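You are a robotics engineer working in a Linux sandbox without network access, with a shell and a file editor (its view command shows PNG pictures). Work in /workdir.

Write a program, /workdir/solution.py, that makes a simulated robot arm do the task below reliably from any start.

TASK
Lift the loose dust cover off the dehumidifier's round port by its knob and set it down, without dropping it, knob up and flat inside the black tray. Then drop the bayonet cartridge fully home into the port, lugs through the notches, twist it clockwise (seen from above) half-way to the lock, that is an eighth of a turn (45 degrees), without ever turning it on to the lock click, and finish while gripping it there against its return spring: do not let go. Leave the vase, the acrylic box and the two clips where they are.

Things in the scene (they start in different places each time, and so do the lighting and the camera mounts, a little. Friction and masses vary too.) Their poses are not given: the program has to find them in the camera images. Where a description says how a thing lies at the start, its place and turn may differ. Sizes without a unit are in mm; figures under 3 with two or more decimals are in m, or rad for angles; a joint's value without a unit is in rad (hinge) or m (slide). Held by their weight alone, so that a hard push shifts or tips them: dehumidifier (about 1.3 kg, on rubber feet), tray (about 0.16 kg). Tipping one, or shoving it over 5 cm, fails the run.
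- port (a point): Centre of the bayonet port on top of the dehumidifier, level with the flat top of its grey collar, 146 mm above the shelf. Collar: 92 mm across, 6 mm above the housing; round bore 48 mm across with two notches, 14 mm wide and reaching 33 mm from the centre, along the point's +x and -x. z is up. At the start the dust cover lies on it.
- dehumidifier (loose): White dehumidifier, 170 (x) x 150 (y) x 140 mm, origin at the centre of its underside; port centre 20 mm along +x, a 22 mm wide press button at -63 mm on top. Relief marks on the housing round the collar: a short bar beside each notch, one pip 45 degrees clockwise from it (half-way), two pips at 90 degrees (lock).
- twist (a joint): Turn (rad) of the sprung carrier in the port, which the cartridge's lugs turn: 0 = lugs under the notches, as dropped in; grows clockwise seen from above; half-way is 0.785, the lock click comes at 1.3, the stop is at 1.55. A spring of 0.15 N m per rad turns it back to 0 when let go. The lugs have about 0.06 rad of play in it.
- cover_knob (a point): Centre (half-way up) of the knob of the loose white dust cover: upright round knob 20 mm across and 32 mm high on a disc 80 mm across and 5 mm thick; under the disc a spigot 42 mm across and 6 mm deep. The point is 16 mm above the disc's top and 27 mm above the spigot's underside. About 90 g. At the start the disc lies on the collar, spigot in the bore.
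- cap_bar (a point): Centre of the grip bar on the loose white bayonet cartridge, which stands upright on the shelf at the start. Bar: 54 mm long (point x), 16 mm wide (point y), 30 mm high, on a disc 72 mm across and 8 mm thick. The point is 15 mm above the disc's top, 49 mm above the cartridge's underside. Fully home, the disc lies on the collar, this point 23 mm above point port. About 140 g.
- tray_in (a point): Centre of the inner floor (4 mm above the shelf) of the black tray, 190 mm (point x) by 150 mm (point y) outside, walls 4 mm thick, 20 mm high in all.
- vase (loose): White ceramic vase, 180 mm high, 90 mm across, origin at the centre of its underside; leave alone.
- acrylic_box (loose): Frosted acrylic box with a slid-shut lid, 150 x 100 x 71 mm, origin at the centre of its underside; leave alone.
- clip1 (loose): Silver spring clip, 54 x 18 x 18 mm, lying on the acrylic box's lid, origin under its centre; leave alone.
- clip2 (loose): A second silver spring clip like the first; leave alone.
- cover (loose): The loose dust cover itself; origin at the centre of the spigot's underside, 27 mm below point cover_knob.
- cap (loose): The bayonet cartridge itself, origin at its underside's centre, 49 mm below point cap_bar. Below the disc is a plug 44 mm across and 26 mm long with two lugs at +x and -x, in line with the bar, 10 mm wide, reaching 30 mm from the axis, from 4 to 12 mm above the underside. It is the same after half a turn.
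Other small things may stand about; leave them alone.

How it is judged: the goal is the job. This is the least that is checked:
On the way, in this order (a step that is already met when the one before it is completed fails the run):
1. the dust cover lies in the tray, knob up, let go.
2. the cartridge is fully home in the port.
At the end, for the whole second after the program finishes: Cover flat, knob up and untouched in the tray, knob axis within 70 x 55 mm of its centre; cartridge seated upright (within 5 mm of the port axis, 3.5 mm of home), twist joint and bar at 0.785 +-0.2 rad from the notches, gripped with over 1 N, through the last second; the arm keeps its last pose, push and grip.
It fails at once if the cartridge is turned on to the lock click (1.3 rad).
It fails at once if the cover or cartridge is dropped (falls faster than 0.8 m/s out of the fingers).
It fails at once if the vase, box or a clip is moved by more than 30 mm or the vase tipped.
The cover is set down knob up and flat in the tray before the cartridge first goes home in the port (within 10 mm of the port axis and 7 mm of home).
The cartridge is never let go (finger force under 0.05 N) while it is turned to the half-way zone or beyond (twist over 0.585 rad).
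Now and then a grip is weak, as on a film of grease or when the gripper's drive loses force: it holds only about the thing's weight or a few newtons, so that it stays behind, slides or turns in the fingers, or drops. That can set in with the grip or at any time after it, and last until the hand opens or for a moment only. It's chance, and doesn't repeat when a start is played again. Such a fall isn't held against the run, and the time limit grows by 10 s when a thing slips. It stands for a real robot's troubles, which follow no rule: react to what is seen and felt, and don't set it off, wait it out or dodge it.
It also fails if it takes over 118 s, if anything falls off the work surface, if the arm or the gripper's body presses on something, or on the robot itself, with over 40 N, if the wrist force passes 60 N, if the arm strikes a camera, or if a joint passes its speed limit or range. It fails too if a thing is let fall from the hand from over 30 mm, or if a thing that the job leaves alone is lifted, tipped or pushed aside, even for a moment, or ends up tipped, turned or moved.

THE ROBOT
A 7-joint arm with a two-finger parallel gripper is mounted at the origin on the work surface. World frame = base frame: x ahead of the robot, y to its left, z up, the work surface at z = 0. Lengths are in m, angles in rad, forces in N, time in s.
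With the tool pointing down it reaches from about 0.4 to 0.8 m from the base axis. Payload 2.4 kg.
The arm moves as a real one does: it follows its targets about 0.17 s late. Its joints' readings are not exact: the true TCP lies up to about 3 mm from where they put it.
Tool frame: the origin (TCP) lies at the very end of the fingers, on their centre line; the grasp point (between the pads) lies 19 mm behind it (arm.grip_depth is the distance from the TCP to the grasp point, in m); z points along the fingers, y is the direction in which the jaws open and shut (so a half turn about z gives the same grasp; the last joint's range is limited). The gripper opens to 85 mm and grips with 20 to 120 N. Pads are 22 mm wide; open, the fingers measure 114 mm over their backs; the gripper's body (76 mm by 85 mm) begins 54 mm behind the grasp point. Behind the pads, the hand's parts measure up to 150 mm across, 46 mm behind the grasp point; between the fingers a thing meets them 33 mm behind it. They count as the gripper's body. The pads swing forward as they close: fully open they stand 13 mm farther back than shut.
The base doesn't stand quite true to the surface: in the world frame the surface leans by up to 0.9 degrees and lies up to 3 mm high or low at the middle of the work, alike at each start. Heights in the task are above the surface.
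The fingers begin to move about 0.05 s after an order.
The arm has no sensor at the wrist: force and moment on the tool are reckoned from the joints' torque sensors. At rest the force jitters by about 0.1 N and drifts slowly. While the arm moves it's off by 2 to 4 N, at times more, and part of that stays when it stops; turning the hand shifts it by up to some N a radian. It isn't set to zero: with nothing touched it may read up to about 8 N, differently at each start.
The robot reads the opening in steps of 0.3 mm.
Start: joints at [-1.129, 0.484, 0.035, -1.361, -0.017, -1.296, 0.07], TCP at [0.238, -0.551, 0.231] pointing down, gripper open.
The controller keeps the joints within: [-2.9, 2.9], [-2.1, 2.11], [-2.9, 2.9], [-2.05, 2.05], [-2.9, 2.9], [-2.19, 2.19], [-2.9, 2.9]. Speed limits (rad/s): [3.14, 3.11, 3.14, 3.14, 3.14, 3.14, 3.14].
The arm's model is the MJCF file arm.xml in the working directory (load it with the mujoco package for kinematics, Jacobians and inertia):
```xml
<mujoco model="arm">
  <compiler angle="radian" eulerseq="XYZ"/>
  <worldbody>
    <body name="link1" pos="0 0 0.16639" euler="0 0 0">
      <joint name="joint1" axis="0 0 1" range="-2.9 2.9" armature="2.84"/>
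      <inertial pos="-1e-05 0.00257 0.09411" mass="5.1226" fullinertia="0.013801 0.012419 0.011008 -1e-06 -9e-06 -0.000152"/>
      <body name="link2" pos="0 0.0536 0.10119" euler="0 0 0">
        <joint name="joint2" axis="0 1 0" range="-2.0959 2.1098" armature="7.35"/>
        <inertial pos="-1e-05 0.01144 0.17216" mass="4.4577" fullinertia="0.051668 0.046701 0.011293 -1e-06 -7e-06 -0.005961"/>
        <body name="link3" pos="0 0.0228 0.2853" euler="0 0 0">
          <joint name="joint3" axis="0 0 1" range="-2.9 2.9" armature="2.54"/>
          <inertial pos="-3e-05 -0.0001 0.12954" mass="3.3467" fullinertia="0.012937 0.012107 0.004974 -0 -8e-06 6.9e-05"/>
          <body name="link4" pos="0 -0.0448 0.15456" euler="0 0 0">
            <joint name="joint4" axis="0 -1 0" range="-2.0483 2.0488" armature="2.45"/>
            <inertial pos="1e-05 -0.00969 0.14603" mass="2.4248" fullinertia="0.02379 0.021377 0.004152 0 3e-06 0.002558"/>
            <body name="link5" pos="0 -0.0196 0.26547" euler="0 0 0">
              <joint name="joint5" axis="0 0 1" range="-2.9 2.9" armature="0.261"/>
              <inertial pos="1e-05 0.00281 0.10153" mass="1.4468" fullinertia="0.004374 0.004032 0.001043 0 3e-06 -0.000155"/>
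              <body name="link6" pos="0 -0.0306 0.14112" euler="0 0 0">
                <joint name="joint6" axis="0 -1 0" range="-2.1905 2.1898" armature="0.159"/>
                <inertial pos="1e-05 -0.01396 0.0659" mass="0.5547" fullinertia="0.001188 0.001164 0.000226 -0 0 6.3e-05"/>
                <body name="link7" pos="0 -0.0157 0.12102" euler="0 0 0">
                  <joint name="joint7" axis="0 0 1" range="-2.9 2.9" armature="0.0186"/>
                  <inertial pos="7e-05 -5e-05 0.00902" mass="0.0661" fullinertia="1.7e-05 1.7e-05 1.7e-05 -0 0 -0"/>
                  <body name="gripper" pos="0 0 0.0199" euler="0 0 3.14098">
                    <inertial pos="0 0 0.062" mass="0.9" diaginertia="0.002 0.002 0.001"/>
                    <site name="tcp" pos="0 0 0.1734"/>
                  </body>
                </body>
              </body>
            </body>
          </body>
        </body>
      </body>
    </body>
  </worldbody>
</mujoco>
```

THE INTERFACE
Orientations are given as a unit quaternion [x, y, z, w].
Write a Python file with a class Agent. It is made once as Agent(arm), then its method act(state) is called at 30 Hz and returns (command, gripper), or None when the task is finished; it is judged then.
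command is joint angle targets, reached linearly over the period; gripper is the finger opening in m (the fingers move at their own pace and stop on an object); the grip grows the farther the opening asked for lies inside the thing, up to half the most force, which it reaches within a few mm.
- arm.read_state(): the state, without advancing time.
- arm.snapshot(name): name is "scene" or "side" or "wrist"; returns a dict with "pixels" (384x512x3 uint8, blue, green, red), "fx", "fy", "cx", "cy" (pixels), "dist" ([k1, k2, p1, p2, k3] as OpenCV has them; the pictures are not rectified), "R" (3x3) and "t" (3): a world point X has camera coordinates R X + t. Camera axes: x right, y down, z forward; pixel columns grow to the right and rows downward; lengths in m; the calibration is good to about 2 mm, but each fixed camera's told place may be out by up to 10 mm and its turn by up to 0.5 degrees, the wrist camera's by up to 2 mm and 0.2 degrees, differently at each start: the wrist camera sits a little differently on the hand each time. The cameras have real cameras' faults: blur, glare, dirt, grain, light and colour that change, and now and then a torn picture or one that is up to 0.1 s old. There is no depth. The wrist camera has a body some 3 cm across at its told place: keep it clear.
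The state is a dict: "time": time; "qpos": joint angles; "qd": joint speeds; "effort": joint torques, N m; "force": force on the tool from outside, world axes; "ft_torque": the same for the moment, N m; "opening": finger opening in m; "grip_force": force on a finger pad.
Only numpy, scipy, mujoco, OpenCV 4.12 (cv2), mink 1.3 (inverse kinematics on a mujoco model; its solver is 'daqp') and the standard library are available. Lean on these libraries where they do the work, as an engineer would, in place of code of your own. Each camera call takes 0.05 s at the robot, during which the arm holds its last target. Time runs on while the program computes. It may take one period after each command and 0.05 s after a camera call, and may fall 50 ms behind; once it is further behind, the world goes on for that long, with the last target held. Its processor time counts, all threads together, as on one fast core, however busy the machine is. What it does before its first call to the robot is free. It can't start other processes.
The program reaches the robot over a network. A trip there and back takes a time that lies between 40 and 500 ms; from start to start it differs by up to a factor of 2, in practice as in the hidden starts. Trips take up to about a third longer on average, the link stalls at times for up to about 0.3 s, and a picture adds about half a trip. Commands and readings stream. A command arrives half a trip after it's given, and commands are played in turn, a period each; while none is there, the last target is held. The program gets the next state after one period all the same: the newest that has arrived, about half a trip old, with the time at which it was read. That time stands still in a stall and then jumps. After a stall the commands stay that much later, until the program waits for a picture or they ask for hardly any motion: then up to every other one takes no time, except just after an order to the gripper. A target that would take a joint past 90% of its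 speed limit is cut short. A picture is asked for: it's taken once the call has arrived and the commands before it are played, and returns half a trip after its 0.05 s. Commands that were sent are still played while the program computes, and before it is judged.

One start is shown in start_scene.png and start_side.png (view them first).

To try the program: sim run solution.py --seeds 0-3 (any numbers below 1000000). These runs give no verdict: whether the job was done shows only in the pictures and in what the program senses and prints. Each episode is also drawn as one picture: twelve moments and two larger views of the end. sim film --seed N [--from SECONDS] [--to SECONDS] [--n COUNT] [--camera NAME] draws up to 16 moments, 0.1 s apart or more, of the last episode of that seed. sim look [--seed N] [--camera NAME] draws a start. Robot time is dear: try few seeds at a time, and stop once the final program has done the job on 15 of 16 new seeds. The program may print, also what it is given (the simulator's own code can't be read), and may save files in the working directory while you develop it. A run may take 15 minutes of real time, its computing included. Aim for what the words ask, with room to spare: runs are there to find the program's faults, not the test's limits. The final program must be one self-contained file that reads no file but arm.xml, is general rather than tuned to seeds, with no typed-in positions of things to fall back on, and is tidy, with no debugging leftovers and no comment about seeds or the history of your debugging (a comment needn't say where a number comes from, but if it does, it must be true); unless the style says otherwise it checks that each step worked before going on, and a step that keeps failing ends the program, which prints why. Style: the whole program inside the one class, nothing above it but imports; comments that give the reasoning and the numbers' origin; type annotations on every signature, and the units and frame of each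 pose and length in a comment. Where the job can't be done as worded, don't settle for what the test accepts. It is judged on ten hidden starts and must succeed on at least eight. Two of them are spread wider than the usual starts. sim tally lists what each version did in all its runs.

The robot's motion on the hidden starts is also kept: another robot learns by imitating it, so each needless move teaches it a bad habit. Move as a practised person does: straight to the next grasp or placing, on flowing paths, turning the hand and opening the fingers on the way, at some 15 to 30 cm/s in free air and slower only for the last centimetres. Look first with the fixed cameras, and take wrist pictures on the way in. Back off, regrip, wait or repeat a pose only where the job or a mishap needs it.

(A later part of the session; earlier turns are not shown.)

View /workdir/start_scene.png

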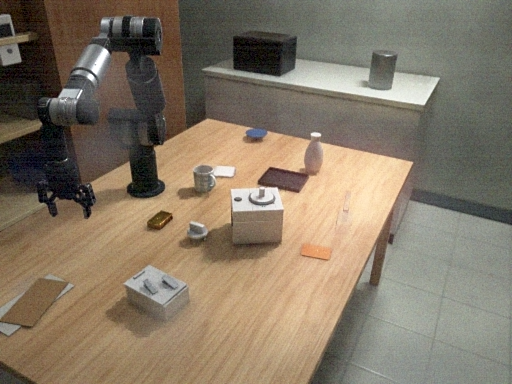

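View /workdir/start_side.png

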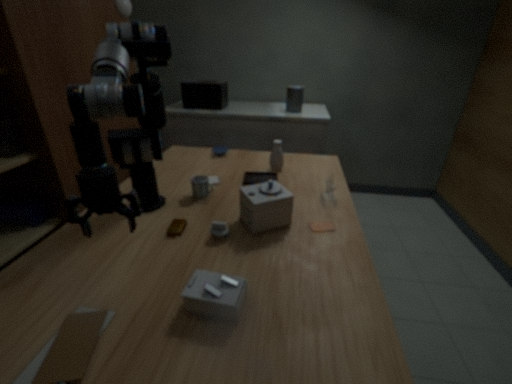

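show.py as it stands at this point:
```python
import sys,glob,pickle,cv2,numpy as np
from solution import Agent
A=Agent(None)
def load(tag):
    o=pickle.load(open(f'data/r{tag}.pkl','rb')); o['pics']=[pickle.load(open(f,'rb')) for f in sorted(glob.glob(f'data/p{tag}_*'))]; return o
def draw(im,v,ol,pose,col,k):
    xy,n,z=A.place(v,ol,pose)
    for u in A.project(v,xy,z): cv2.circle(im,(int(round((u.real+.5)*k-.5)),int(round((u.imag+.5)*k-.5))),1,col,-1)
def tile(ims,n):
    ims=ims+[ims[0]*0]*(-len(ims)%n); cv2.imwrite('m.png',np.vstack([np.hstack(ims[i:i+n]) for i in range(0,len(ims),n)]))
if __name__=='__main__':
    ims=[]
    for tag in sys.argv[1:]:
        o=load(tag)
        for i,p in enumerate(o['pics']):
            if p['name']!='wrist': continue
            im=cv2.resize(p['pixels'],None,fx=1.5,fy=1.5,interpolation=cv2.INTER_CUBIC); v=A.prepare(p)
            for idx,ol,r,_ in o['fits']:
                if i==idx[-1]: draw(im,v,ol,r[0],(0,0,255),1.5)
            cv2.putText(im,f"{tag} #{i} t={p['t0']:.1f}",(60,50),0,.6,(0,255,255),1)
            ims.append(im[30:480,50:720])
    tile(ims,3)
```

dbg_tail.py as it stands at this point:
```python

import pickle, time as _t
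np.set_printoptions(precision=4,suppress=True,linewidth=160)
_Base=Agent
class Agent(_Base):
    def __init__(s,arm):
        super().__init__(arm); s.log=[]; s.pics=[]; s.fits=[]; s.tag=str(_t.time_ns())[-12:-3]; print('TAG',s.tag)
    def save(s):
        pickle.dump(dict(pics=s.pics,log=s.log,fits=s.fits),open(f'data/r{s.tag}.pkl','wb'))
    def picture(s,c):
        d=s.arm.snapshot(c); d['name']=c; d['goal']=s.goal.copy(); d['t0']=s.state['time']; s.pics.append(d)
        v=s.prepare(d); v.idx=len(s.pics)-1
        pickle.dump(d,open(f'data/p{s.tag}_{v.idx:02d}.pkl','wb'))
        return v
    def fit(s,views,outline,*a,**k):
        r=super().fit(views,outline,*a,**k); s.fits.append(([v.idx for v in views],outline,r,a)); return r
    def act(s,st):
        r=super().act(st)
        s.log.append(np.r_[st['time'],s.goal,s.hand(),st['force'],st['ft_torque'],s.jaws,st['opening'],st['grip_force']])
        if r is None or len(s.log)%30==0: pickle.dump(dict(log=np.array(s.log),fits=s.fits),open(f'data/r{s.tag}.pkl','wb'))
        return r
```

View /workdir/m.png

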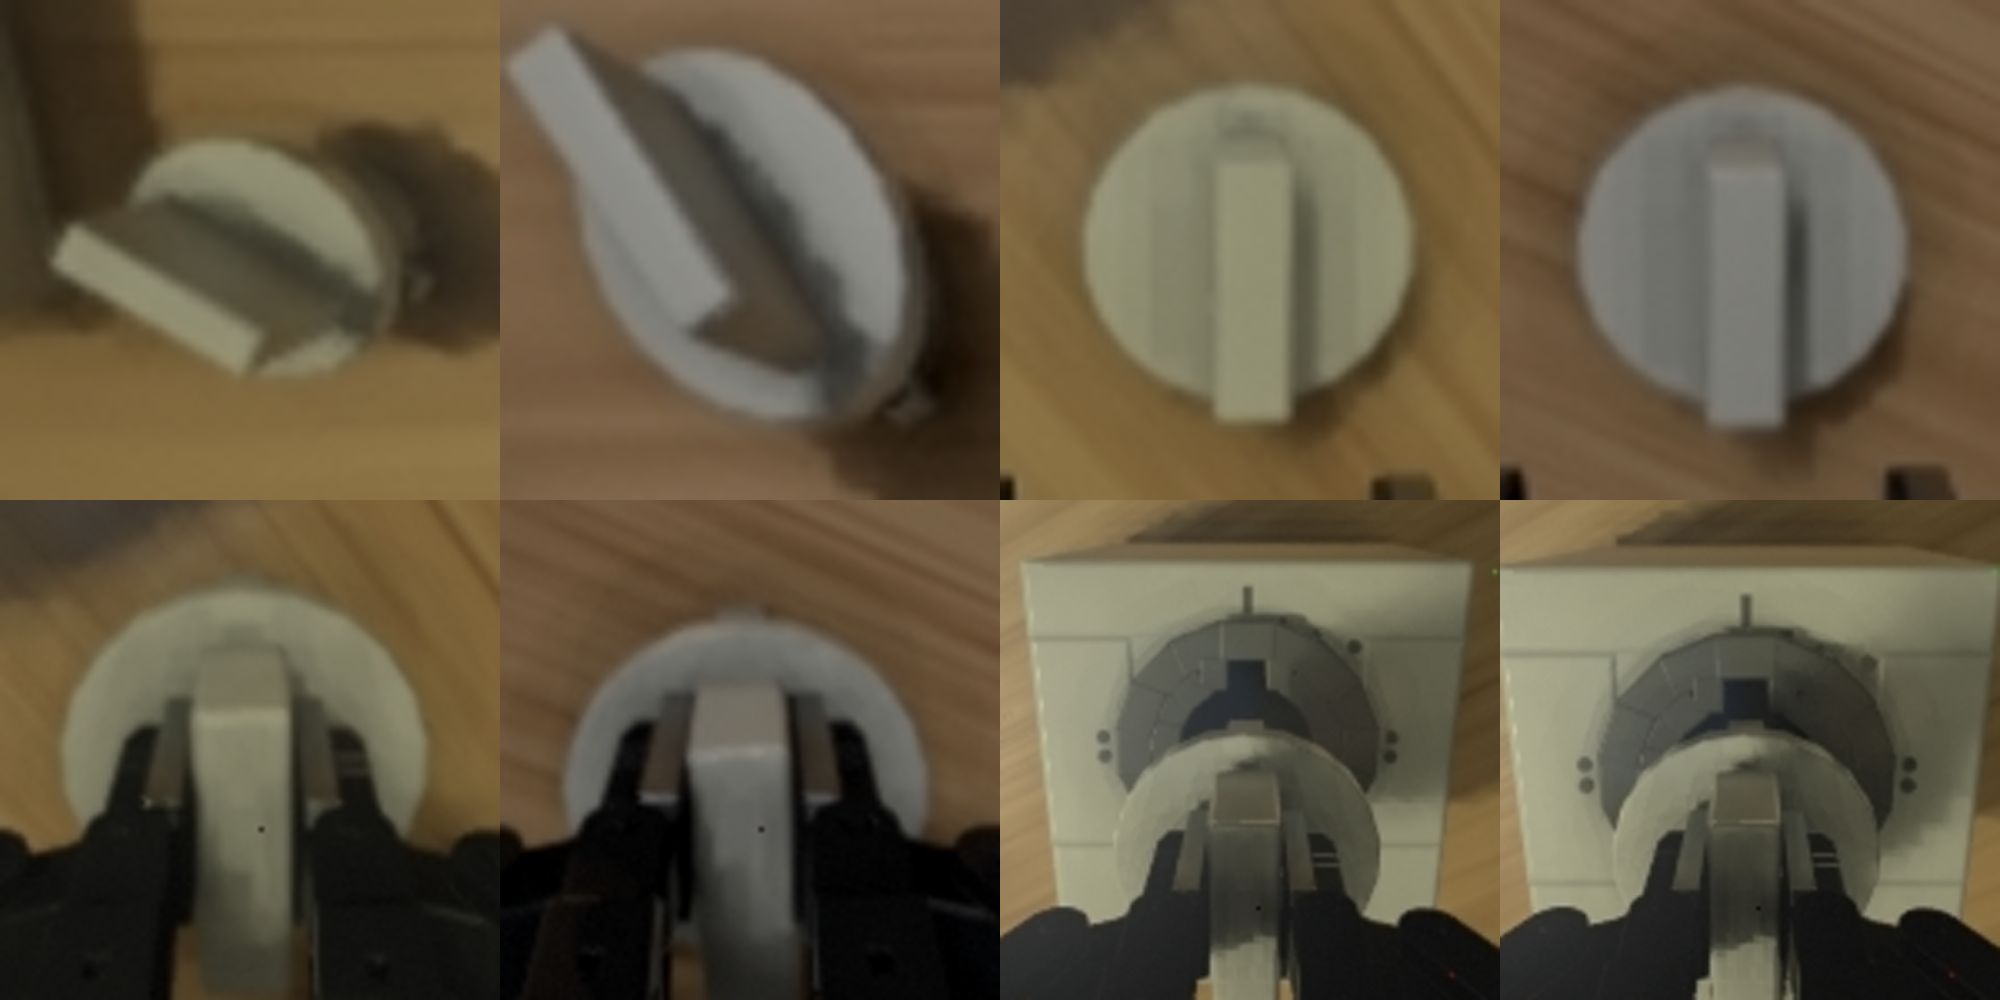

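```bash
cd /workdir; cat > solution.py <<'E'
from collections.abc import Callable, Generator, Sequence
from types import SimpleNamespace
from typing import Any

import cv2
import mink
import mujoco
import numpy as np
from scipy.ndimage import uniform_filter1d
from scipy.optimize import least_squares


class Agent:
    """Moves the dust cover into the tray, then seats the cartridge and holds it half-way to the lock.

    Lengths are in m, angles in rad, forces in N and times in s, in the world frame unless said
    otherwise. A pose is [x, y, z, yaw], since things stand upright and the hand points down. The
    hand's pose is its TCP and the heading of the tool's x axis. A thing's pose is the centre of its
    underside; the dehumidifier's is the point of its underside below the port.

    The job is one generator that yields a command per period. Things are found by matching their
    outlines, drawn from the task's dimensions, to the pictures.
    """

    Steps = Generator[tuple[np.ndarray, float], None, Any]  # yields (joint targets, opening)
    Leg = tuple[np.ndarray, float, float]  # hand pose, top speed on the way there, corner rounding
    View = SimpleNamespace  # a picture and its camera, see prepare()
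    Thing = SimpleNamespace  # the cover's or the cartridge's dimensions, see __init__()

    class Failure(Exception):
        """A step kept failing."""

    DT = 1 / 30
    TRIES = 4

    FAST = 0.28  # m/s in free air
    NEAR = 0.08  # m/s for the last centimetres
    CREEP = 0.012  # m/s where a touch may come
    ACCEL = 0.6  # m/s^2, gentle enough for a weak grip
    YAW_ARM = 0.18  # m of path that one rad of turning counts as
    # The arm was measured at about 6.5 N/mm, so a target this far past a touch presses with about
    # 30 N, half the wrist's limit, however late the news of the touch arrives.
    LEAD = 0.0045
    TOUCH = 6.0  # N, above the 2 to 4 N that motion adds to the force reading
    FIRM = 25.0  # N on a pad; a sound grip reads about 60 N, a weak one a few

    # Heights above the dehumidifier's underside, from the task.
    HOUSING_TOP = 0.140
    COLLAR_TOP = 0.146
    PLUG = 0.026  # length of the cartridge's plug
    LUG = 0.004  # from the cartridge's underside up to its lugs
    TRAY_FLOOR = 0.004
    TIP_GAP = 0.008  # from a disc's top up to the finger tips: allows for the height's error
    CRUISE = 0.20  # TCP height that clears the tallest thing, the 180 mm vase
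    SURVEY = 0.31  # TCP height from which the wrist camera sees the whole work area
    AREA = (0.55, 0.0, 0.32, 0.62)  # centre and half sizes of the surface within the arm's reach
    TWIST = np.pi / 4 + 0.03  # half-way plus half the lugs' play

    def __init__(self, arm: Any) -> None:
        cv2.setNumThreads(1)  # all threads' time is counted, so more gain nothing
        self.arm = arm
        self.model = mujoco.MjModel.from_xml_path("arm.xml")
        self.data = mujoco.MjData(self.model)
        self.config = mink.Configuration(self.model)
        self.reach = mink.FrameTask("tcp", "site", 1.0, 1.0)
        # Holding joint 3 near zero uses up the spare freedom and keeps the elbow up.
        self.elbow = mink.PostureTask(self.model, np.array([0, 0, 0.01, 0, 0, 0, 0]))
        self.elbow.set_target(np.zeros(7))
        self.limits = [mink.ConfigurationLimit(self.model)]

        # Outlines, each in its thing's frame. The sides of white things take on the wood's colour
        # in the wrist pictures, so there only the rims of their top faces are used.
        ring, rect, top = self.ring, self.rect, self.HOUSING_TOP
        collar = ring(0.046, 32, (self.COLLAR_TOP, top), (-1, 0))
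        lid = ring(0.040, 24, (0.151, 0.151), (1, 0))
        button = ring(0.011, 8, (0.143, top), (-1, 0), x=-0.083)
        self.housing_block = rect(0.17, 0.15, 0.03, (top, 0), (0, 1), x=-0.02)
        self.housing_far = np.vstack([self.housing_block, collar[::4], lid[::3]])
        self.housing = np.vstack([rect(0.17, 0.15, 0.012, (top, top), (1, 1), x=-0.02), collar, button])
        self.covered_port = np.vstack([collar[::2], lid[::2]])
        self.tray_rim = rect(0.19, 0.15, 0.015, (0.02, 0), (-1, 1))
        # Each thing has a disc (outline and height of its top) and a handle of a given width.
        disc = ring(0.040, 40, (0.011, 0.011), (1, 1))
        knob = ring(0.010, 8, (0.043, 0.043), (1, 0))
        self.cover = SimpleNamespace(
            name="cover", disc=disc, outline=np.vstack([disc, knob]), disc_top=0.011, width=0.020, round=True
        )
        disc = ring(0.036, 40, (0.034, 0.034), (1, 1))
        bar = rect(0.054, 0.016, 0.005, (0.064, 0.064), (1, 0))
        self.cap = SimpleNamespace(
            name="cartridge", disc=disc, outline=np.vstack([disc, bar]), disc_top=0.034, width=0.016, round=False
        )

        self.state: dict[str, Any] = {}
        self.goal = np.zeros(4)  # hand pose last commanded
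        self.jaws = 0.05  # opening commanded; leaves 15 mm on each side of a handle
        self.port = np.zeros(4)  # the dehumidifier's pose, once seen
        self.job = self.run()

    def act(self, state: dict[str, Any]) -> tuple[np.ndarray, float] | None:
        self.state = state
        try:
            return next(self.job, None)
        except self.Failure as why:
            print(f"Giving up: {why}.")
            return None

    # ---------------------------------------------------------------- the job

    def run(self) -> Steps:
        self.config.update(self.state["qpos"])
        self.goal = self.hand()
        survey, cover, tray = yield from self.survey()
        cap, _ = self.spot(survey, self.cap, self.AREA)
        yield from self.clear_cover(cover, tray, survey)
        yield from self.fit_cartridge(cap, survey)
        print("Done: cover in the tray, cartridge held half-way to the lock.")

    def survey(self) -> Steps:
        """Finds the dehumidifier with the fixed cameras and looks down from above it, where it
        hides least. Returns that view and the poses of the cover and the tray."""
        self.port = self.rough_port([self.picture("scene"), self.picture("side")])
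        for _ in range(self.TRIES):
            # The camera sits 80 mm ahead of the TCP, so this puts it about over the port.
            above = np.array([self.port[0] - 0.06, self.port[1], self.SURVEY, 0])
            yield from self.travel([(above, self.FAST, 0)])
            view = yield from self.look()
            port, cover, match = self.covered_port_in(view)
            if match < 0.5:
                self.port = self.rough_port([self.picture("scene"), self.picture("side")])
                continue
            off_centre = np.hypot(*(port - self.port)[:2]) > 0.07
            self.port = port
            tray, match = self.tray_in(view)
            if match > 0.5 and not off_centre:
                return view, cover, tray
        raise self.Failure("cannot find the dehumidifier and the tray")

    def clear_cover(self, cover: np.ndarray, tray: np.ndarray, survey: View) -> Steps:
        """Takes the cover from its pose to the tray's, picking it up again if it slips."""
        for _ in range(self.TRIES):
            yield from self.grasp(self.cover, cover)
            placed = yield from self.set_in_tray(tray, survey)
            if placed:
                return
            cover = yield from self.recover(self.cover)
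            if self.lies_in(cover, tray):
                return
        raise self.Failure("the cover keeps slipping or will not lie in the tray")

    def set_in_tray(self, tray: np.ndarray, survey: View) -> Steps:
        """Carries the gripped cover to the tray and lets go of it there. Returns whether it is seen
        lying in the tray. The tray's pose is refined in place."""
        cover = self.cover
        # Lined up with the tray, hand and camera stay within its footprint, clear of its neighbours.
        hover = np.array([*tray[:2], tray[2] + 0.06, self.heading(tray)])
        if not (yield from self.carry(cover, hover)):
            return False
        for _ in range(self.TRIES):
            view = yield from self.look()
            if not self.holds(cover):
                return False
            held, held_match = self.held_in(view, cover, self.nominal_hold(cover))
            self.hide(view, cover.disc, held)
            seen, match = self.fit([survey, view], self.tray_rim, tray)
            if min(match, held_match) > 0.5:
                break
        else:
            raise self.Failure("cannot see the held cover over the tray")
        tray[:] = seen
        # Only the height matters: the tray leaves the cover 31 mm on every side.
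        down = self.hand()[2] - held[2] + tray[2] + self.TRAY_FLOOR
        # In a weak grip the knob slides up until the finger tips meet the disc.
        touch = yield from self.lower(cover, self.goal, [(down + 0.003, down - 0.03)])
        if touch is None:
            return False
        yield from self.open_hand()
        for _ in range(2):
            view = self.picture("wrist")
            lying, match = self.fit([view], cover.disc, np.array([*held[:2], tray[2] + self.TRAY_FLOOR, 0]))
            if match > 0.5 and self.lies_in(lying, tray):
                return True
        return False

    def lies_in(self, cover: np.ndarray, tray: np.ndarray) -> bool:
        """Whether the cover rests on the tray's floor, which leaves its disc 51 by 31 mm of room."""
        x, y, z, _ = self.relative(tray, cover)
        return abs(x) < 0.052 and abs(y) < 0.032 and abs(z - self.TRAY_FLOOR) < 0.008

    def fit_cartridge(self, guess: np.ndarray, survey: View) -> Steps:
        """Fetches the cartridge from near the guessed pose, seats it and twists it."""
        cap = yield from self.find(self.cap, guess, survey)
        for _ in range(self.TRIES):
            hold = yield from self.grasp(self.cap, cap)
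            if (self.is_home(cap) or (yield from self.insert(hold))) and (yield from self.twist()):
                return
            cap = yield from self.recover(self.cap)
        raise self.Failure("the cartridge keeps slipping")

    def is_home(self, cap: np.ndarray) -> bool:
        """Whether the cartridge's pose is down in the port; stuck on its lugs it is 22 mm higher."""
        x, y, z, _ = self.relative(self.port, cap)
        return np.hypot(x, y) < 0.007 and abs(z - (self.COLLAR_TOP - self.PLUG)) < 0.008

    def insert(self, hold: np.ndarray) -> Steps:
        """Carries the cartridge, at pose `hold` in the hand's frame, to the port and lowers it home.
        Returns False if it is lost."""
        cap = self.cap
        yaw = self.heading(self.port)
        # The bore leaves 2 mm all round. Should the plug still catch after a second look, try
        # that far to each side (hand frame).
        for nudge in (0, 0, 0.002, -0.002, 0.002j, -0.002j):
            # 25 mm of air under the plug is more than the bar can slide before it is lost.
            if not (yield from self.carry(cap, self.home(hold, yaw) + self.up(self.PLUG + 0.025))):
                return False
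            for _ in range(self.TRIES):
                view = yield from self.look()
                if not self.holds(cap):
                    return False
                held, held_match = self.held_in(view, cap, hold)
                self.hide(view, cap.disc, held)
                port, match = self.fit([view], self.housing, self.port, (0.01, 0.01, 0.002, 0.1))
                if match > 0.55 and held_match > 0.4:
                    break
            else:
                raise self.Failure("cannot see the held cartridge over the port")
            self.port = port
            # The disc showed more sharply against the bench, so that reading stands unless it slid.
            now = self.relative(self.hand(), held)
            if np.linalg.norm((now - hold)[:3]) > 0.004:
                hold = now
            home = self.home(hold - [nudge.real, nudge.imag, 0, 0], yaw)
            rim = home[2] + self.PLUG
            zones = [(rim + 0.002, rim - self.LUG - 0.002), (home[2] + 0.003, home[2] - 0.03)]
            touch = yield from self.lower(cap, home, zones)
            if touch is None:
                return False
            if touch < home[2] + 0.005:
                return True
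            print("The cartridge caught on the collar; lining it up again.")
        raise self.Failure("the cartridge will not go into the port")

    def home(self, hold: np.ndarray, yaw: float) -> np.ndarray:
        """Hand pose, with about that yaw, that seats a cartridge held at `hold` (hand frame). Port
        and hold are seen by the same camera, so the error in its mounting cancels."""
        yaw += self.wrap(self.port[3] - yaw)
        seat = np.array([*self.port[:2], self.port[2] + self.COLLAR_TOP - self.PLUG, yaw])
        return self.absolute(seat, -hold * [1, 1, 1, 0])

    def twist(self) -> Steps:
        """Turns the seated cartridge half-way and checks it by touch and sight. If that fails, turns
        back, so that the hand may be opened, and returns False."""
        cap, start = self.cap, self.goal.copy()
        for _ in range(self.TRIES):
            if self.state["grip_force"] < self.FIRM:
                print("The grip is weak; gripping again.")
                yield from self.open_hand()
                yield from self.close_hand(cap)
            # Clockwise from above is falling yaw. The hand turns about the cartridge's axis.
            yield from self.travel([(start - [0, 0, 0, self.TWIST], 0.15, 0)])
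            good = False
            for _ in range(2):
                view = yield from self.look()
                good = self.is_half_way(view)
                if good or self.state["grip_force"] < self.FIRM:
                    break
            if good:
                return True
            weak = self.state["grip_force"] < self.FIRM
            yield from self.travel([(start, 0.15, 0)])
            yield from self.wait(0.3)  # the arm is 0.17 s late and the spring must be slack
            if not weak:
                break
        return False

    def is_half_way(self, view: View) -> bool:
        """Whether the cartridge is firmly gripped, home and turned 45 degrees from the notches."""
        hand = self.hand()
        seat = np.array([*self.port[:2], self.port[2] + self.COLLAR_TOP - self.PLUG, hand[3]])
        held, held_match = self.held_in(view, self.cap, self.relative(hand, seat))
        self.hide(view, self.cap.disc, held)
        port, match = self.fit([view], self.housing, self.port)
        # Jaws shut to the bar's width mean that the bar lies along the hand.
        square = self.state["grip_force"] > self.FIRM and abs(self.state["opening"] - self.cap.width) < 0.003
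        turned = abs(self.wrap(port[3] - hand[3]) - self.TWIST) < 0.1
        return square and turned and self.is_home(held) and min(match, held_match) > 0.35

    # ---------------------------------------------------------------- fetching things

    def find(self, thing: Thing, guess: np.ndarray, earlier: View | None = None) -> Steps:
        """Looks for a standing thing from above the guessed pose, and from higher up if it is not
        there. Returns its pose. An earlier view of it adds parallax, which fixes its height."""
        for _ in range(self.TRIES):
            height = self.SURVEY if self.clearance(guess) < 0.05 else self.CRUISE
            yaw = self.goal[3] if thing.round else self.heading(guess)
            yield from self.travel(self.route(np.array([*guess[:2], height, yaw]), 0))
            view = yield from self.look()
            pose, match = self.spot(view, thing, (*guess[:2], 0.1, 0.1))
            if match > 0.6:
                if earlier and np.hypot(*(pose - guess)[:2]) < 0.02:
                    pose, _ = self.fit([earlier, view], thing.outline, pose)
                return pose
            yield from self.travel([(np.array([*self.goal[:2], self.SURVEY, 0]), self.FAST, 0)])
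            earlier = yield from self.look()
            pose, match = self.spot(earlier, thing, self.AREA)
            # With nothing to go by, try the other side of the dehumidifier.
            guess = pose if match > 0.45 else np.array([self.port[0], 2 * self.port[1] - guess[1], 0, 0])
        raise self.Failure(f"cannot find the {thing.name} standing upright")

    def recover(self, thing: Thing) -> Steps:
        """Opens the hand after a mishap and returns the pose of the thing, found anew."""
        print(f"The {thing.name} is not where it should be; looking for it.")
        lost_at = self.hand()
        yield from self.open_hand()
        return (yield from self.find(thing, lost_at))

    def grasp(self, thing: Thing, pose: np.ndarray) -> Steps:
        """Grips the handle of the thing at that pose. Returns its pose in the hand's frame."""
        grip = np.array([*pose[:2], pose[2] + thing.disc_top + self.TIP_GAP, self.grasp_heading(thing, pose)])
        # The fingers are over the handle before they reach its top, at most 32 mm above the disc.
        legs = [(grip + self.up(0.06), self.FAST, 0.03), (grip + self.up(0.015), self.FAST, 0), (grip, self.NEAR, 0)]
        yield from self.travel(legs)
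        yield from self.wait(0.1)
        view = yield from self.close_hand(thing)
        # Closing has centred the thing between the pads.
        guess = self.absolute(self.hand(), self.nominal_hold(thing))
        for _ in range(self.TRIES):
            held, match = self.fit([view], thing.disc, guess, (0.005, 0.005, 0.002, 0.01))
            if match > 0.6 or thing.round:  # the tray is wide enough for any hold of the cover
                break
            view = self.picture("wrist")
        return self.relative(self.hand(), held)

    def grasp_heading(self, thing: Thing, pose: np.ndarray) -> float:
        """Hand yaw for the thing at that pose: the least turn that keeps the hand off the housing."""
        turns = np.arange(-np.pi, np.pi, np.pi / 12) if thing.round else np.array([-np.pi, 0, np.pi])
        yaws = (self.goal[3] if thing.round else self.heading(pose)) + turns
        # Hand frame: corners of the gripper's body, the half-open linkage, and the camera if low.
        parts = [(x, y) for x in (-0.04, 0.04) for y in (-0.043, 0.043)] + [(0, -0.065), (0, 0.065)]
        parts += [(0.095, 0)] if thing.round else []
        for yaw in sorted(yaws, key=lambda a: abs(a - self.goal[3])):
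            hand = np.array([*pose[:3], yaw])
            room = min(self.clearance(self.absolute(hand, np.array([x, y, 0, 0]))) for x, y in parts)
            if self.within_range(hand) and (room > 0.002 or pose[2] > 0.1):
                return yaw
        raise self.Failure(f"the {thing.name} stands too close to the dehumidifier to be gripped")

    def nominal_hold(self, thing: Thing) -> np.ndarray:
        """The thing's pose in the hand's frame after a grasp that went as planned."""
        return self.up(-thing.disc_top - self.TIP_GAP)

    def close_hand(self, thing: Thing) -> Steps:
        """Closes on the handle, afresh if the grip is weak. Returns a wrist view of the grip."""
        for _ in range(self.TRIES):
            self.jaws = thing.width - 0.01  # far enough inside for the full grip
            yield from self.wait(0.4)  # the fingers were measured to need about 0.3 s
            view = self.picture("wrist")  # its return also brings a state from after the closing
            if self.state["grip_force"] > self.FIRM or not self.holds(thing):
                return view  # a miss is dealt with like a loss
            print("The grip is weak; gripping again.")
            yield from self.open_hand()
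        raise self.Failure(f"cannot get a firm grip on the {thing.name}")

    def open_hand(self) -> Steps:
        self.jaws = 0.044
        yield from self.wait(0.3)

    def holds(self, thing: Thing) -> bool:
        """Whether the handle still keeps the jaws apart; a firm grip reads up to 2 mm under its width."""
        return self.state["opening"] > thing.width - 0.005

    def carry(self, thing: Thing, to: np.ndarray) -> Steps:
        """Takes the gripped thing to that hand pose. Stops and returns False if it is lost."""
        legs = self.route(to, thing.disc_top + self.TIP_GAP)
        return self.holds(thing) and (yield from self.travel(legs, lambda: self.holds(thing)))

    # ---------------------------------------------------------------- motion

    def route(self, to: np.ndarray, hang: float) -> list[Leg]:
        """An arc from the present hand pose to `to`, high enough wherever the dehumidifier is near
        for a load that hangs `hang` below the TCP."""
        start = self.goal
        span = np.hypot(*(to - start)[:2])
        if span < 0.02:
            return [(to, self.FAST, 0)]
        high = self.port[2] + self.COLLAR_TOP + 0.03 + hang
        corners = []
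        for end, other in ((start, to), (to, start)):
            if end[2] >= high:
                corners.append([])
                continue
            # Rise straight until the fingers are off a handle or the load is off its seat, then lean
            # as far as keeps the 75 mm half-width of the hand off the housing.
            lean = np.clip(self.clearance(end) - 0.09, 0, 0.4 * span) / span
            straight = (end + self.up(0.045), self.FAST, 0.02)
            top = end + (other - end) * lean
            top[2] = high
            corners.append([straight, (top, self.FAST, 0.06)] if high - end[2] > 0.08 else [(top, self.FAST, 0.025)])
        return [*corners[0], *reversed(corners[1]), (to, self.FAST, 0)]

    def travel(self, legs: Sequence[Leg], going_well: Callable[[], bool] = lambda: True) -> Steps:
        """Follows the legs in one flowing move. Stops and returns False once it is not going well."""
        scale = np.array([1, 1, 1, self.YAW_ARM])
        corners = [self.goal * scale] + [leg[0] * scale for leg in legs]
        if len(legs) == 1 and np.linalg.norm(corners[1] - corners[0]) < 1e-4:
            return True
        # Straight lines, joined by parabolas that start up to a leg's rounding before its corner.
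        points, limits = [corners[0][None]], [0.0]
        u = np.linspace(0, 1, 41)[1:, None]
        for i, (_, top_speed, rounding) in enumerate(legs, 1):
            here, corner, after = points[-1][-1], corners[i], corners[min(i + 1, len(legs))]
            enter, leave = (
                corner + (p - corner) * min(share, rounding / (np.linalg.norm(p - corner) + 1e-9))
                for p, share in ((here, 0.95), (after, 0.6))
            )
            points.append(here + (enter - here) * u)
            if rounding:
                points.append((1 - u) ** 2 * enter + 2 * u * (1 - u) * corner + u**2 * leave)
            limits += [top_speed] * len(u) * (2 if rounding else 1)
        points, speed = np.vstack(points), np.array(limits)
        # The fastest timing within the limits on speed and on acceleration, in bends and along.
        steps = np.diff(points, axis=0)
        length = np.linalg.norm(steps, axis=1) + 1e-9
        bend = np.linalg.norm(np.diff(steps / length[:, None], axis=0), axis=1) * 2 / (length[1:] + length[:-1])
        speed[1:-1] = np.minimum(speed[1:-1], np.sqrt(2 * self.ACCEL / (bend + 1e-6)))
        speed[-1] = 0
        for i in range(len(length)):
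            speed[i + 1] = min(speed[i + 1], np.sqrt(speed[i] ** 2 + 2 * self.ACCEL * length[i]))
        for i in reversed(range(len(length))):
            speed[i] = min(speed[i], np.sqrt(speed[i + 1] ** 2 + 2 * self.ACCEL * length[i]))
        times = np.r_[0, np.cumsum(2 * length / (speed[1:] + speed[:-1]))]
        ticks = np.arange(0, times[-1] + 2 * self.DT, self.DT)
        path = np.column_stack([np.interp(ticks, times, axis) for axis in points.T])
        for pose in uniform_filter1d(path, 3, axis=0, mode="nearest") / scale:
            yield self.command(pose)
            if not going_well():
                return False
        return True

    def lower(self, thing: Thing, over: np.ndarray, zones: Sequence[tuple[float, float]]) -> Steps:
        """Lowers the gripped thing, on the vertical through the hand pose `over`, until it touches.
        The zones are the (top, bottom) TCP heights between which that may happen, highest first.
        Returns the TCP height at the touch, or None if the thing is lost or nothing is met."""
        start, rest = self.goal.copy(), self.state["force"][2]
        z, speed = start[2], 0.0
        while self.holds(thing):
            felt = self.hand()[2]
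            if self.state["force"][2] - rest > self.TOUCH and felt < start[2] - 0.003:
                # Take the pressure off: a little above the touch, the thing just rests on its seat.
                yield self.command(np.array([*self.goal[:2], felt + 0.0008, self.goal[3]]))
                return felt
            ahead = [top for top, bottom in zones if felt > bottom]
            if not ahead:
                break
            floor = min(ahead[0], felt) - self.LEAD
            speed = min(
                speed + self.ACCEL * self.DT,
                self.NEAR,
                np.sqrt(self.CREEP**2 + 0.5 * self.ACCEL * max(z - ahead[0], 0)),
                np.sqrt(0.3 * self.ACCEL * max(z - floor, 0)),
            )
            z -= speed * self.DT
            # Sideways corrections are done in the first half of the way to the first zone.
            share = np.clip(2 * (start[2] - z) / max(start[2] - zones[0][0], 0.002), 0, 1)
            pose = start + (over - start) * share
            pose[2] = z
            yield self.command(pose)
        return None

    def wait(self, seconds: float) -> Steps:
        for _ in range(round(seconds / self.DT)):
            yield self.config.q, self.jaws

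    def command(self, pose: np.ndarray) -> tuple[np.ndarray, float]:
        """Joint targets and opening for that hand pose, which is one period's move from the last."""
        self.goal = pose.copy()
        turn = mink.SO3.from_rpy_radians(np.pi, 0, pose[3])
        self.reach.set_target(mink.SE3.from_rotation_and_translation(turn, pose[:3]))
        for _ in range(2):
            step = mink.solve_ik(self.config, [self.reach, self.elbow], 1.0, "daqp", 1e-4, limits=self.limits)
            self.config.integrate_inplace(step, 1.0)
        return self.config.q, self.jaws

    # ---------------------------------------------------------------- geometry

    def hand(self) -> np.ndarray:
        """The hand's pose according to the latest joint readings."""
        self.data.qpos[:] = self.state["qpos"]
        mujoco.mj_kinematics(self.model, self.data)
        tcp = self.data.site("tcp")
        return np.array([*tcp.xpos, np.arctan2(tcp.xmat[3], tcp.xmat[0])])

    def heading(self, pose: np.ndarray) -> float:
        """Of the hand yaws along that pose's x axis, either way, the nearest within joint 7's range."""
        yaws = self.goal[3] + self.wrap(pose[3] - self.goal[3]) + np.array([0, -np.pi, np.pi])
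        return next(yaw for yaw in yaws if self.within_range(np.array([*pose[:3], yaw])))

    def within_range(self, hand: np.ndarray) -> bool:
        """Whether joint 7 can give that hand pose and the twist from there. It is about zero when the
        hand heads away from the base, and stops at 2.9."""
        return -2.6 + self.TWIST < hand[3] - np.arctan2(hand[1], hand[0]) < 2.6

    def clearance(self, poses: np.ndarray) -> np.ndarray:
        """Level distance from each pose to the dehumidifier's 170 x 150 mm housing; zero over it."""
        local = (poses[..., 0] + 1j * poses[..., 1] - complex(*self.port[:2])) * np.exp(-1j * self.port[3]) + 0.02
        return np.hypot(np.maximum(abs(local.real) - 0.085, 0), np.maximum(abs(local.imag) - 0.075, 0))

    @staticmethod
    def relative(frame: np.ndarray, pose: np.ndarray) -> np.ndarray:
        """A world pose expressed in the frame of another (z up)."""
        xy = complex(*(pose - frame)[:2]) * np.exp(-1j * frame[3])
        return np.array([xy.real, xy.imag, *(pose - frame)[2:]])

    @staticmethod
    def absolute(frame: np.ndarray, pose: np.ndarray) -> np.ndarray:
        """The inverse of relative()."""
        xy = complex(*pose[:2]) * np.exp(1j * frame[3])
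        return frame + [xy.real, xy.imag, *pose[2:]]

    @staticmethod
    def up(height: float) -> np.ndarray:
        return np.array([0, 0, height, 0])

    @staticmethod
    def wrap(angle: float) -> float:
        """The angle less whole half turns, which leave the bar, notches, tray and jaws the same."""
        return (angle + np.pi / 2) % np.pi - np.pi / 2

    # ---------------------------------------------------------------- finding things in pictures

    def rough_port(self, views: Sequence[View]) -> np.ndarray:
        """The dehumidifier's pose to about 2 cm. The fixed cameras may disagree by that much, so each
        is searched alone and the better match is taken."""
        spots, blob = self.spots(self.AREA, 0.015), self.ring(0.095, 24, (self.HOUSING_TOP, 0), (0, 1))
        yaws = np.arange(-np.pi, np.pi, 0.2)
        found = [self.search(view, spots, (blob, 0.025), (self.housing_far, 0.005), yaws, 5) for view in views]
        return max(found, key=lambda f: f[1])[0]

    def covered_port_in(self, view: View) -> tuple[np.ndarray, np.ndarray, float]:
        """Poses of the dehumidifier and of the cover on it, and the poorer of their matches."""
        spots, yaws = self.spots((*self.port[:2], 0.2, 0.2), 0.004), np.arange(-np.pi, np.pi, 0.08)
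        port, _ = self.search(view, spots, (self.covered_port, 0.003), (self.housing[::2], 0.003), yaws, 2)
        port, match = self.fit([view], self.housing, port)
        seated = port + self.up(self.HOUSING_TOP)  # the 6 mm spigot hangs in the 6 mm collar
        cover, cover_match = self.fit([view], self.cover.disc, seated, (0.005, 0.005, 0.0001, 0.01))
        return port, cover, min(match, cover_match)

    def tray_in(self, view: View) -> tuple[np.ndarray, float]:
        """The tray's pose and its match. The dehumidifier is blanked out of the view for good."""
        self.hide(view, self.housing_block, self.port)
        blob, yaws = self.ring(0.09, 24, (0.02, 0), (-1, 1)), np.arange(0, np.pi, 0.12)
        tray, score = self.search(view, self.spots(self.AREA, 0.015), (blob, 0.025), (self.tray_rim, 0.008), yaws, 3)
        tray, match = self.fit([view], self.tray_rim, tray)
        return tray, match if score > 0.4 else 0.0

    def spot(self, view: View, thing: Thing, area: Sequence[float]) -> tuple[np.ndarray, float]:
        """Pose and match of the thing standing in the area, on the surface or on the dehumidifier."""
        spots = self.spots(area, 0.006)
        gap = self.clearance(spots)
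        yaws = np.zeros(1) if thing.round else np.arange(0, np.pi, 0.15)
        # On top it stands on the housing or, as the cartridge may, 20 mm lower in the port.
        top = spots[gap == 0] + self.up(self.port[2] + self.HOUSING_TOP - (0 if thing.round else 0.01))
        on_grey = thing.outline * [1, 1, 1, 1, 1, 1, 1, 0]
        best = np.array([*area[:2], 0, 0]), 0.0
        for where, outline, leeway in ((spots[gap > 0.02], thing.outline, 0.003), (top, on_grey, 0.01)):
            if len(where):
                blob = outline[: len(thing.disc) : 2]
                pose, score = self.search(view, where, (blob, 0.007), (outline, 0.004), yaws, 8)
                pose, match = self.fit([view], outline, pose, (0.01, 0.01, leeway, 0.3))
                best = max(best, (pose, min(match, score / 0.7)), key=lambda f: f[1])
        return best

    def held_in(self, view: View, thing: Thing, hold: np.ndarray) -> tuple[np.ndarray, float]:
        """Pose and match of the gripped thing, which may have slid from `hold` (hand frame)."""
        hand = self.hand()
        slides = self.grid(np.arange(-0.006, 0.0061, 0.0015), 0, np.arange(-0.024, 0.0081, 0.002), 0)
        poses = np.array([self.absolute(hand, hold * [1, 1, 1, 0] + slide) for slide in slides])
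        outline = thing.outline * [1, 1, 1, 1, 1, 1, 1, 0]
        scores = self.score(view, outline, poses, 0.0015) - 3 * np.linalg.norm(slides, axis=1)
        return self.fit([view], thing.disc, poses[scores.argmax()], (0.003, 0.003, 0.003, 0.01), reach=3)

    # ---------------------------------------------------------------- pictures and outlines

    def look(self) -> Steps:
        """Returns a sharp wrist view: the arm is 0.17 s late and a picture may be 0.1 s old."""
        yield from self.wait(0.2)
        return self.picture("wrist")

    def picture(self, camera: str) -> View:
        shot = self.arm.snapshot(camera)
        self.state = self.arm.read_state()
        view = self.prepare(shot)
        if camera == "wrist":
            self.hide_fingers(view)
        return view

    @staticmethod
    def prepare(shot: dict[str, Any]) -> View:
        """A view: the rectified image, its tone, the 3x4 projection matrix and the camera's place.
        Tone is log brightness and log blue/red, whose steps do not depend on the light's strength
        or colour; the latter tells anything grey, white or black from the wood."""
        lens = np.array([[shot["fx"], 0, shot["cx"]], [0, shot["fy"], shot["cy"]], [0, 0, 1]])
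        image = cv2.undistort(shot["pixels"], lens, np.array(shot["dist"], float))
        image = cv2.GaussianBlur(image.astype(np.float32), (0, 0), 0.7)
        log = np.log(image + 6)  # the offset keeps the grain in dark parts small
        tone = np.dstack([log.mean(axis=2), log[..., 0] - log[..., 2]])
        turn, shift = np.array(shot["R"]), np.array(shot["t"])
        return SimpleNamespace(image=image, tone=tone, matrix=lens @ np.c_[turn, shift], eye=-turn.T @ shift)

    def hide_fingers(self, view: View) -> None:
        """Blanks the gripper out of a wrist view."""
        hand, half = self.hand(), self.state["opening"] / 2
        # One side of its silhouette as read off the pictures, x + iy in the hand's frame at TCP height.
        side = np.array([0.012, -0.012, -0.018, -0.12, -0.3]) + 1j * np.array(
            [half + 0.018, half + 0.022, half + 0.055, 0.2, 0.4]
        )
        xy = complex(*hand[:2]) + np.r_[side, side[::-1].conj()] * np.exp(1j * hand[3])
        self.blank(view, self.project(view, xy, hand[2]))

    def hide(self, view: View, outline: np.ndarray, pose: np.ndarray) -> None:
        """Blanks out a convex thing at that pose, so that its edges are not taken for another's."""
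        xy, normal, z = self.place(view, outline, pose)
        pixels = self.project(view, xy + 0.002 * normal, z)
        hull = cv2.convexHull(np.c_[pixels.real, pixels.imag].astype(np.float32))[:, 0]
        self.blank(view, hull[:, 0] + 1j * hull[:, 1])

    @staticmethod
    def blank(view: View, polygon: np.ndarray) -> None:
        corners = np.c_[polygon.real, polygon.imag].round().astype(np.int32)
        for image in (view.image, view.tone):
            cv2.fillPoly(image, [corners], (np.nan,) * 4)

    @staticmethod
    def ring(radius: float, count: int, z: tuple[float, float], step: tuple[int, int], x: float = 0.0) -> np.ndarray:
        """A round outline centred at (x, 0) in a thing's frame. Each row is an edge point: x, y, its
        outward normal, its height when facing away from and towards the camera, and the signs by
        which the inside is brighter and greyer than the outside (0 for unknown)."""
        angle = (np.arange(count) + 0.5) * 2 * np.pi / count
        normal = np.c_[np.cos(angle), np.sin(angle)]
        return np.c_[normal * radius + [x, 0], normal, np.tile([*z, *step], (count, 1))]

    @staticmethod
    def rect(
        size_x: float, size_y: float, pitch: float, z: tuple[float, float], step: tuple[int, int], x: float = 0.0
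    ) -> np.ndarray:
        """A rectangular outline with rows as in ring(), stopping short of the blurred corners."""
        rows = []
        for nx, ny in ((1, 0), (-1, 0), (0, 1), (0, -1)):
            across, along = (size_x, size_y) if nx else (size_y, size_x)
            for s in np.linspace(-0.42, 0.42, round(along / pitch)) * along:
                rows.append([nx * across / 2 - ny * s + x, ny * across / 2 + nx * s, nx, ny, *z, *step])
        return np.array(rows)

    @staticmethod
    def place(view: View, outline: np.ndarray, poses: np.ndarray) -> tuple[np.ndarray, np.ndarray, np.ndarray]:
        """The outline's points (x + iy), normals and heights in the world, for one pose or many."""
        turn = np.exp(1j * poses[..., 3:])
        xy = (outline[:, 0] + 1j * outline[:, 1]) * turn + poses[..., :1] + 1j * poses[..., 1:2]
        normal = (outline[:, 2] + 1j * outline[:, 3]) * turn
        facing = ((complex(*view.eye[:2]) - xy) * normal.conj()).real > 0
        return xy, normal, np.where(facing, outline[:, 5], outline[:, 4]) + poses[..., 2:3]

    @staticmethod
    def project(view: View, xy: np.ndarray, z: np.ndarray | float) -> np.ndarray:
        """Pixels (column + i row) of world points."""
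        u, v, w = (a * xy.real + b * xy.imag + c * z + d for a, b, c, d in view.matrix.tolist())
        return (u + 1j * v) / np.maximum(w, 1e-3)

    @staticmethod
    def sample(image: np.ndarray, pixels: np.ndarray) -> np.ndarray:
        """The image at those pixels; NaN where it is blanked or ends."""
        columns, rows = pixels.real.astype(np.float32), pixels.imag.astype(np.float32)
        return cv2.remap(image, columns, rows, cv2.INTER_LINEAR, borderValue=(np.nan,) * 4)

    @staticmethod
    def grid(*axes: np.ndarray | float) -> np.ndarray:
        """Every pose made of the given values of x, y, z and yaw."""
        return np.stack(np.meshgrid(*axes, indexing="ij"), -1).reshape(-1, 4)

    def spots(self, area: Sequence[float], pitch: float) -> np.ndarray:
        """Poses on the surface that cover an area given by its centre and half sizes."""
        x, y, half_x, half_y = area
        return self.grid(x + np.arange(-half_x, half_x, pitch), y + np.arange(-half_y, half_y, pitch), 0, 0)

    def score(self, view: View, outline: np.ndarray, poses: np.ndarray, gap: float) -> np.ndarray:
        """For each pose, how well (up to 1) the tone steps as expected between points `gap` inside
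        and outside the outline. Steps count less beyond about 20 %, so no one edge dominates."""
        outline = outline.astype(np.float32)
        xy, normal, z = self.place(view, outline, poses.astype(np.float32))
        inner, outer = (self.sample(view.tone, self.project(view, xy + normal * d, z)) for d in (-gap, gap))
        step = np.tanh((inner - outer) / np.float32([0.2, 0.15]))
        step[np.isnan(step)] = 0
        return step.reshape(len(poses), -1) @ outline[:, 6:].ravel() / abs(outline[:, 6:]).sum()

    def search(
        self,
        view: View,
        spots: np.ndarray,
        blob: tuple[np.ndarray, float],
        shape: tuple[np.ndarray, float],
        yaws: np.ndarray,
        candidates: int,
    ) -> tuple[np.ndarray, float]:
        """The best pose and its score. A round blob, which needs no yaw, picks candidates among the
        spots; the full shape is tried round them at every yaw. Both are (outline, gap) for score()."""
        rough = self.score(view, blob[0], spots, blob[1])
        around = np.arange(-2, 3) * 0.45 * blob[1]
        best = spots[0], -1.0
        for _ in range(candidates):
            spot = spots[rough.argmax()]
            rough[np.hypot(*(spots - spot)[:, :2].T) < 2 * blob[1]] = -1
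            poses = spot + self.grid(around, around, 0, yaws)
            scores = self.score(view, shape[0], poses, shape[1])
            best = max(best, (poses[scores.argmax()], float(scores.max())), key=lambda f: f[1])
        return best

    def edges(self, view: View, outline: np.ndarray, pose: np.ndarray, reach: float) -> SimpleNamespace:
        """Finds the image edge within `reach` pixels of each visible outline point. Returns the rows
        that have one, its pixel, the direction across it, and how many points were visible."""
        xy, normal, z = self.place(view, outline, pose)
        pixel = self.project(view, xy, z)
        across = (self.project(view, xy + 1e-3j * normal, z) - pixel) * 1j  # outwards, seen from above
        across /= abs(across)
        offsets = np.arange(-reach - 1, reach + 1.1, 0.5)
        profile = self.sample(view.image, pixel[:, None] + across[:, None] * offsets)
        visible = ~np.isnan(profile).any(axis=(1, 2))
        slope = np.nan_to_num(profile[:, 2:] - profile[:, :-2])
        strength = np.linalg.norm(slope, axis=2) * (slope.sum(axis=2) * outline[:, 6:7] <= 0)
        before, middle, after, offsets = strength[:, :-2], strength[:, 1:-1], strength[:, 2:], offsets[2:-2]
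        peaks = middle * ((middle >= before) & (middle > after)) / (1 + (offsets / reach) ** 2)
        at = np.arange(len(outline)), peaks.argmax(axis=1)
        # A parabola through the peak places the edge between samples.
        curve = np.minimum(before[at] - 2 * middle[at] + after[at], -1e-6)
        pixel = pixel + across * (offsets[at[1]] + 0.25 * (before[at] - after[at]) / curve)
        found = visible & (peaks[at] > 3)  # grey levels per pixel; less is grain
        return SimpleNamespace(rows=outline[found], pixel=pixel[found], across=across[found], visible=visible.sum())

    def fit(
        self,
        views: Sequence[View],
        outline: np.ndarray,
        guess: np.ndarray,
        spread: Sequence[float] = (0.01, 0.01, 0.005, 0.2),
        reach: float = 5,
    ) -> tuple[np.ndarray, float]:
        """Refines a pose, known to about `spread` and `reach` pixels, against the views' edges. Returns
        it and its match: the share of the visible outline that lies within a pixel of an edge."""

        def misfit(pose: np.ndarray) -> np.ndarray:
            """Pixels between outline and edges, and the prior, at half a pixel per spread."""
            errors = []
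            for view, seen in zip(views, found):
                xy, _, z = self.place(view, seen.rows, pose)
                errors.append(((self.project(view, xy, z) - seen.pixel) * seen.across.conj()).real)
            return np.concatenate([*errors, 0.5 * (pose - guess) / spread])

        best = guess
        for pixels in (reach, 3, 2):
            found = [self.edges(view, outline, best, pixels) for view in views]
            best = least_squares(
                misfit, best, x_scale=spread, loss="cauchy", f_scale=pixels / 4, max_nfev=12, xtol=1e-4, ftol=1e-4
            ).x
        # A mostly hidden outline proves little, so at least 40 % of it counts as visible.
        visible = max(sum(seen.visible for seen in found), 0.4 * len(outline) * len(views))
        return best, float(np.sum(abs(misfit(best)[:-4]) < 1) / visible)
E
cat > dbg_tail.py <<'E'

import pickle, time as _t, sys as _sys
np.set_printoptions(precision=4,suppress=True,linewidth=160)
_Base=Agent
class Agent(_Base):
    def __init__(s,arm):
        super().__init__(arm); s.log=[]; s.pics=[]; s.fits=[]; s.tag=str(_t.time_ns())[-12:-3]; print('TAG',s.tag); s.pend=None
    def prepare(s,d):
        v=_Base.prepare(d); v.idx=len(s.pics)
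        d=dict(d); d['name']='wrist' if d['fx']<200 else 'fixed'; d['goal']=s.goal.copy(); d['t0']=s.state['time']; d['st']=s.state; d['port']=s.port.copy(); s.pics.append(d)
        pickle.dump(d,open(f'data/p{s.tag}_{v.idx:02d}.pkl','wb'))
        return v
    def fit(s,views,outline,*a,**k):
        r=super().fit(views,outline,*a,**k); s.fits.append(([v.idx for v in views],outline,r,a))
        f=_sys._getframe(1).f_code.co_name
        print(f"{s.state['time']:.1f} {f} n{len(outline)} #{[v.idx for v in views]}",np.round(r[0]*[1e3,1e3,1e3,1],2),f'{r[1]:.2f}', np.round(s.relative(s.hand(),r[0])[:3]*1e3,1) if f in('grasp','held_in','insert','is_half_way') else ''); return r
    def lower(s,t,over,zones):
        r=yield from super().lower(t,over,zones); print(f"{s.state['time']:.1f} TOUCH", None if r is None else round((r-zones[-1][0]+.003)*1e3,1)); return r
    def act(s,st):
        r=super().act(st)
        s.log.append(np.r_[s.state['time'],s.goal,s.hand(),s.state['force'],s.state['ft_torque'],s.jaws,s.state['opening'],s.state['grip_force']])
        if r is None or len(s.log)%30==0: pickle.dump(dict(log=np.array(s.log),fits=s.fits),open(f'data/r{s.tag}.pkl','wb'))
        return r
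E
cat > off.py <<'E'
from show import *
import time
np.set_printoptions(precision=4,suppress=True,linewidth=160)
for f in sorted(glob.glob('data/a*')):
    o=pickle.load(open(f,'rb')); P=o['pics']; t=time.process_time()
    A.port=A.rough_port([A.prepare(P[0]),A.prepare(P[1])]); r=A.port; t1=time.process_time()
    A.state=P[3]['st']; v=A.prepare(P[3]); A.hide_fingers(v)
    A.port,c,m=A.covered_port_in(v)
    print(r,A.port,round(m,2),A.tray_in(v),A.spot(v,A.cap,A.AREA),round(t1-t,2),round(time.process_time()-t1,2))
E
python off.py
```

```text
[ 0.4288  0.0438  0.     -2.9416] [ 0.4622  0.062  -0.0005  0.1038] 0.93 (array([ 0.5325, -0.1957, -0.0058,  0.0207]), 0.9130434782608695) (array([ 0.5819,  0.3571, -0.0047,  0.4505]), 0.8529411764705882) 0.13 0.78
[ 0.5113  0.0588  0.     -0.1416] [ 0.5175  0.0691 -0.0035 -0.2505] 0.79 (array([ 0.5637, -0.2537, -0.0052,  3.0101]), 0.9565217391304348) (array([ 0.5172,  0.2442, -0.0123,  0.8842]), 0.8928571428571429) 0.13 0.91
[ 0.5413  0.0325  0.     -0.5416] [ 0.5443  0.0395 -0.003  -0.4962] 0.86 (array([ 0.4582,  0.2764, -0.0101,  3.1384]), 1.0) (array([ 0.4122, -0.3291, -0.0016,  1.9317]), 0.75) 0.12 1.01
[ 0.6425 -0.0312  0.     -0.5416] [ 0.6307 -0.0384 -0.0032 -0.4832] 0.85 (array([ 0.5343, -0.3083, -0.0038,  2.978 ]), 0.9782608695652174) (array([ 0.4947,  0.368 , -0.0064,  0.8927]), 0.8823529411764706) 0.11 0.83
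[ 0.4963 -0.0162  0.     -0.3416] [ 0.4995 -0.0286 -0.0001 -0.3203] 0.85 (array([0.5802, 0.1731, 0.0079, 3.0322]), 0.6739130434782609) (array([ 0.4729, -0.1946, -0.0013,  1.3558]), 0.9558823529411765) 0.12 0.7
[ 0.4888 -0.0312  0.     -2.7416] [ 0.5415 -0.0389 -0.0018  0.3375] 0.85 (array([ 0.5119, -0.365 , -0.0047,  2.9288]), 1.0) (array([ 0.5042,  0.2395, -0.0116,  2.838 ]), 0.8382352941176471) 0.12 0.83
[ 0.5038 -0.035   0.      3.0584] [ 0.5409 -0.0593 -0.0018 -0.143 ] 0.86 (array([ 0.5392, -0.3616, -0.0042,  0.1828]), 0.9782608695652174) (array([ 0.5789,  0.2477, -0.0027,  1.7516]), 0.9558823529411765) 0.12 0.86
[ 0.4288  0.1225  0.     -2.7416] [ 0.444   0.1554 -0.      0.3501] 0.89 (array([ 0.5801, -0.3826, -0.0047,  3.0197]), 0.8913043478260869) (array([ 0.4508,  0.3364, -0.0023,  1.5464]), 0.6995372687067305) 0.12 0.95
```

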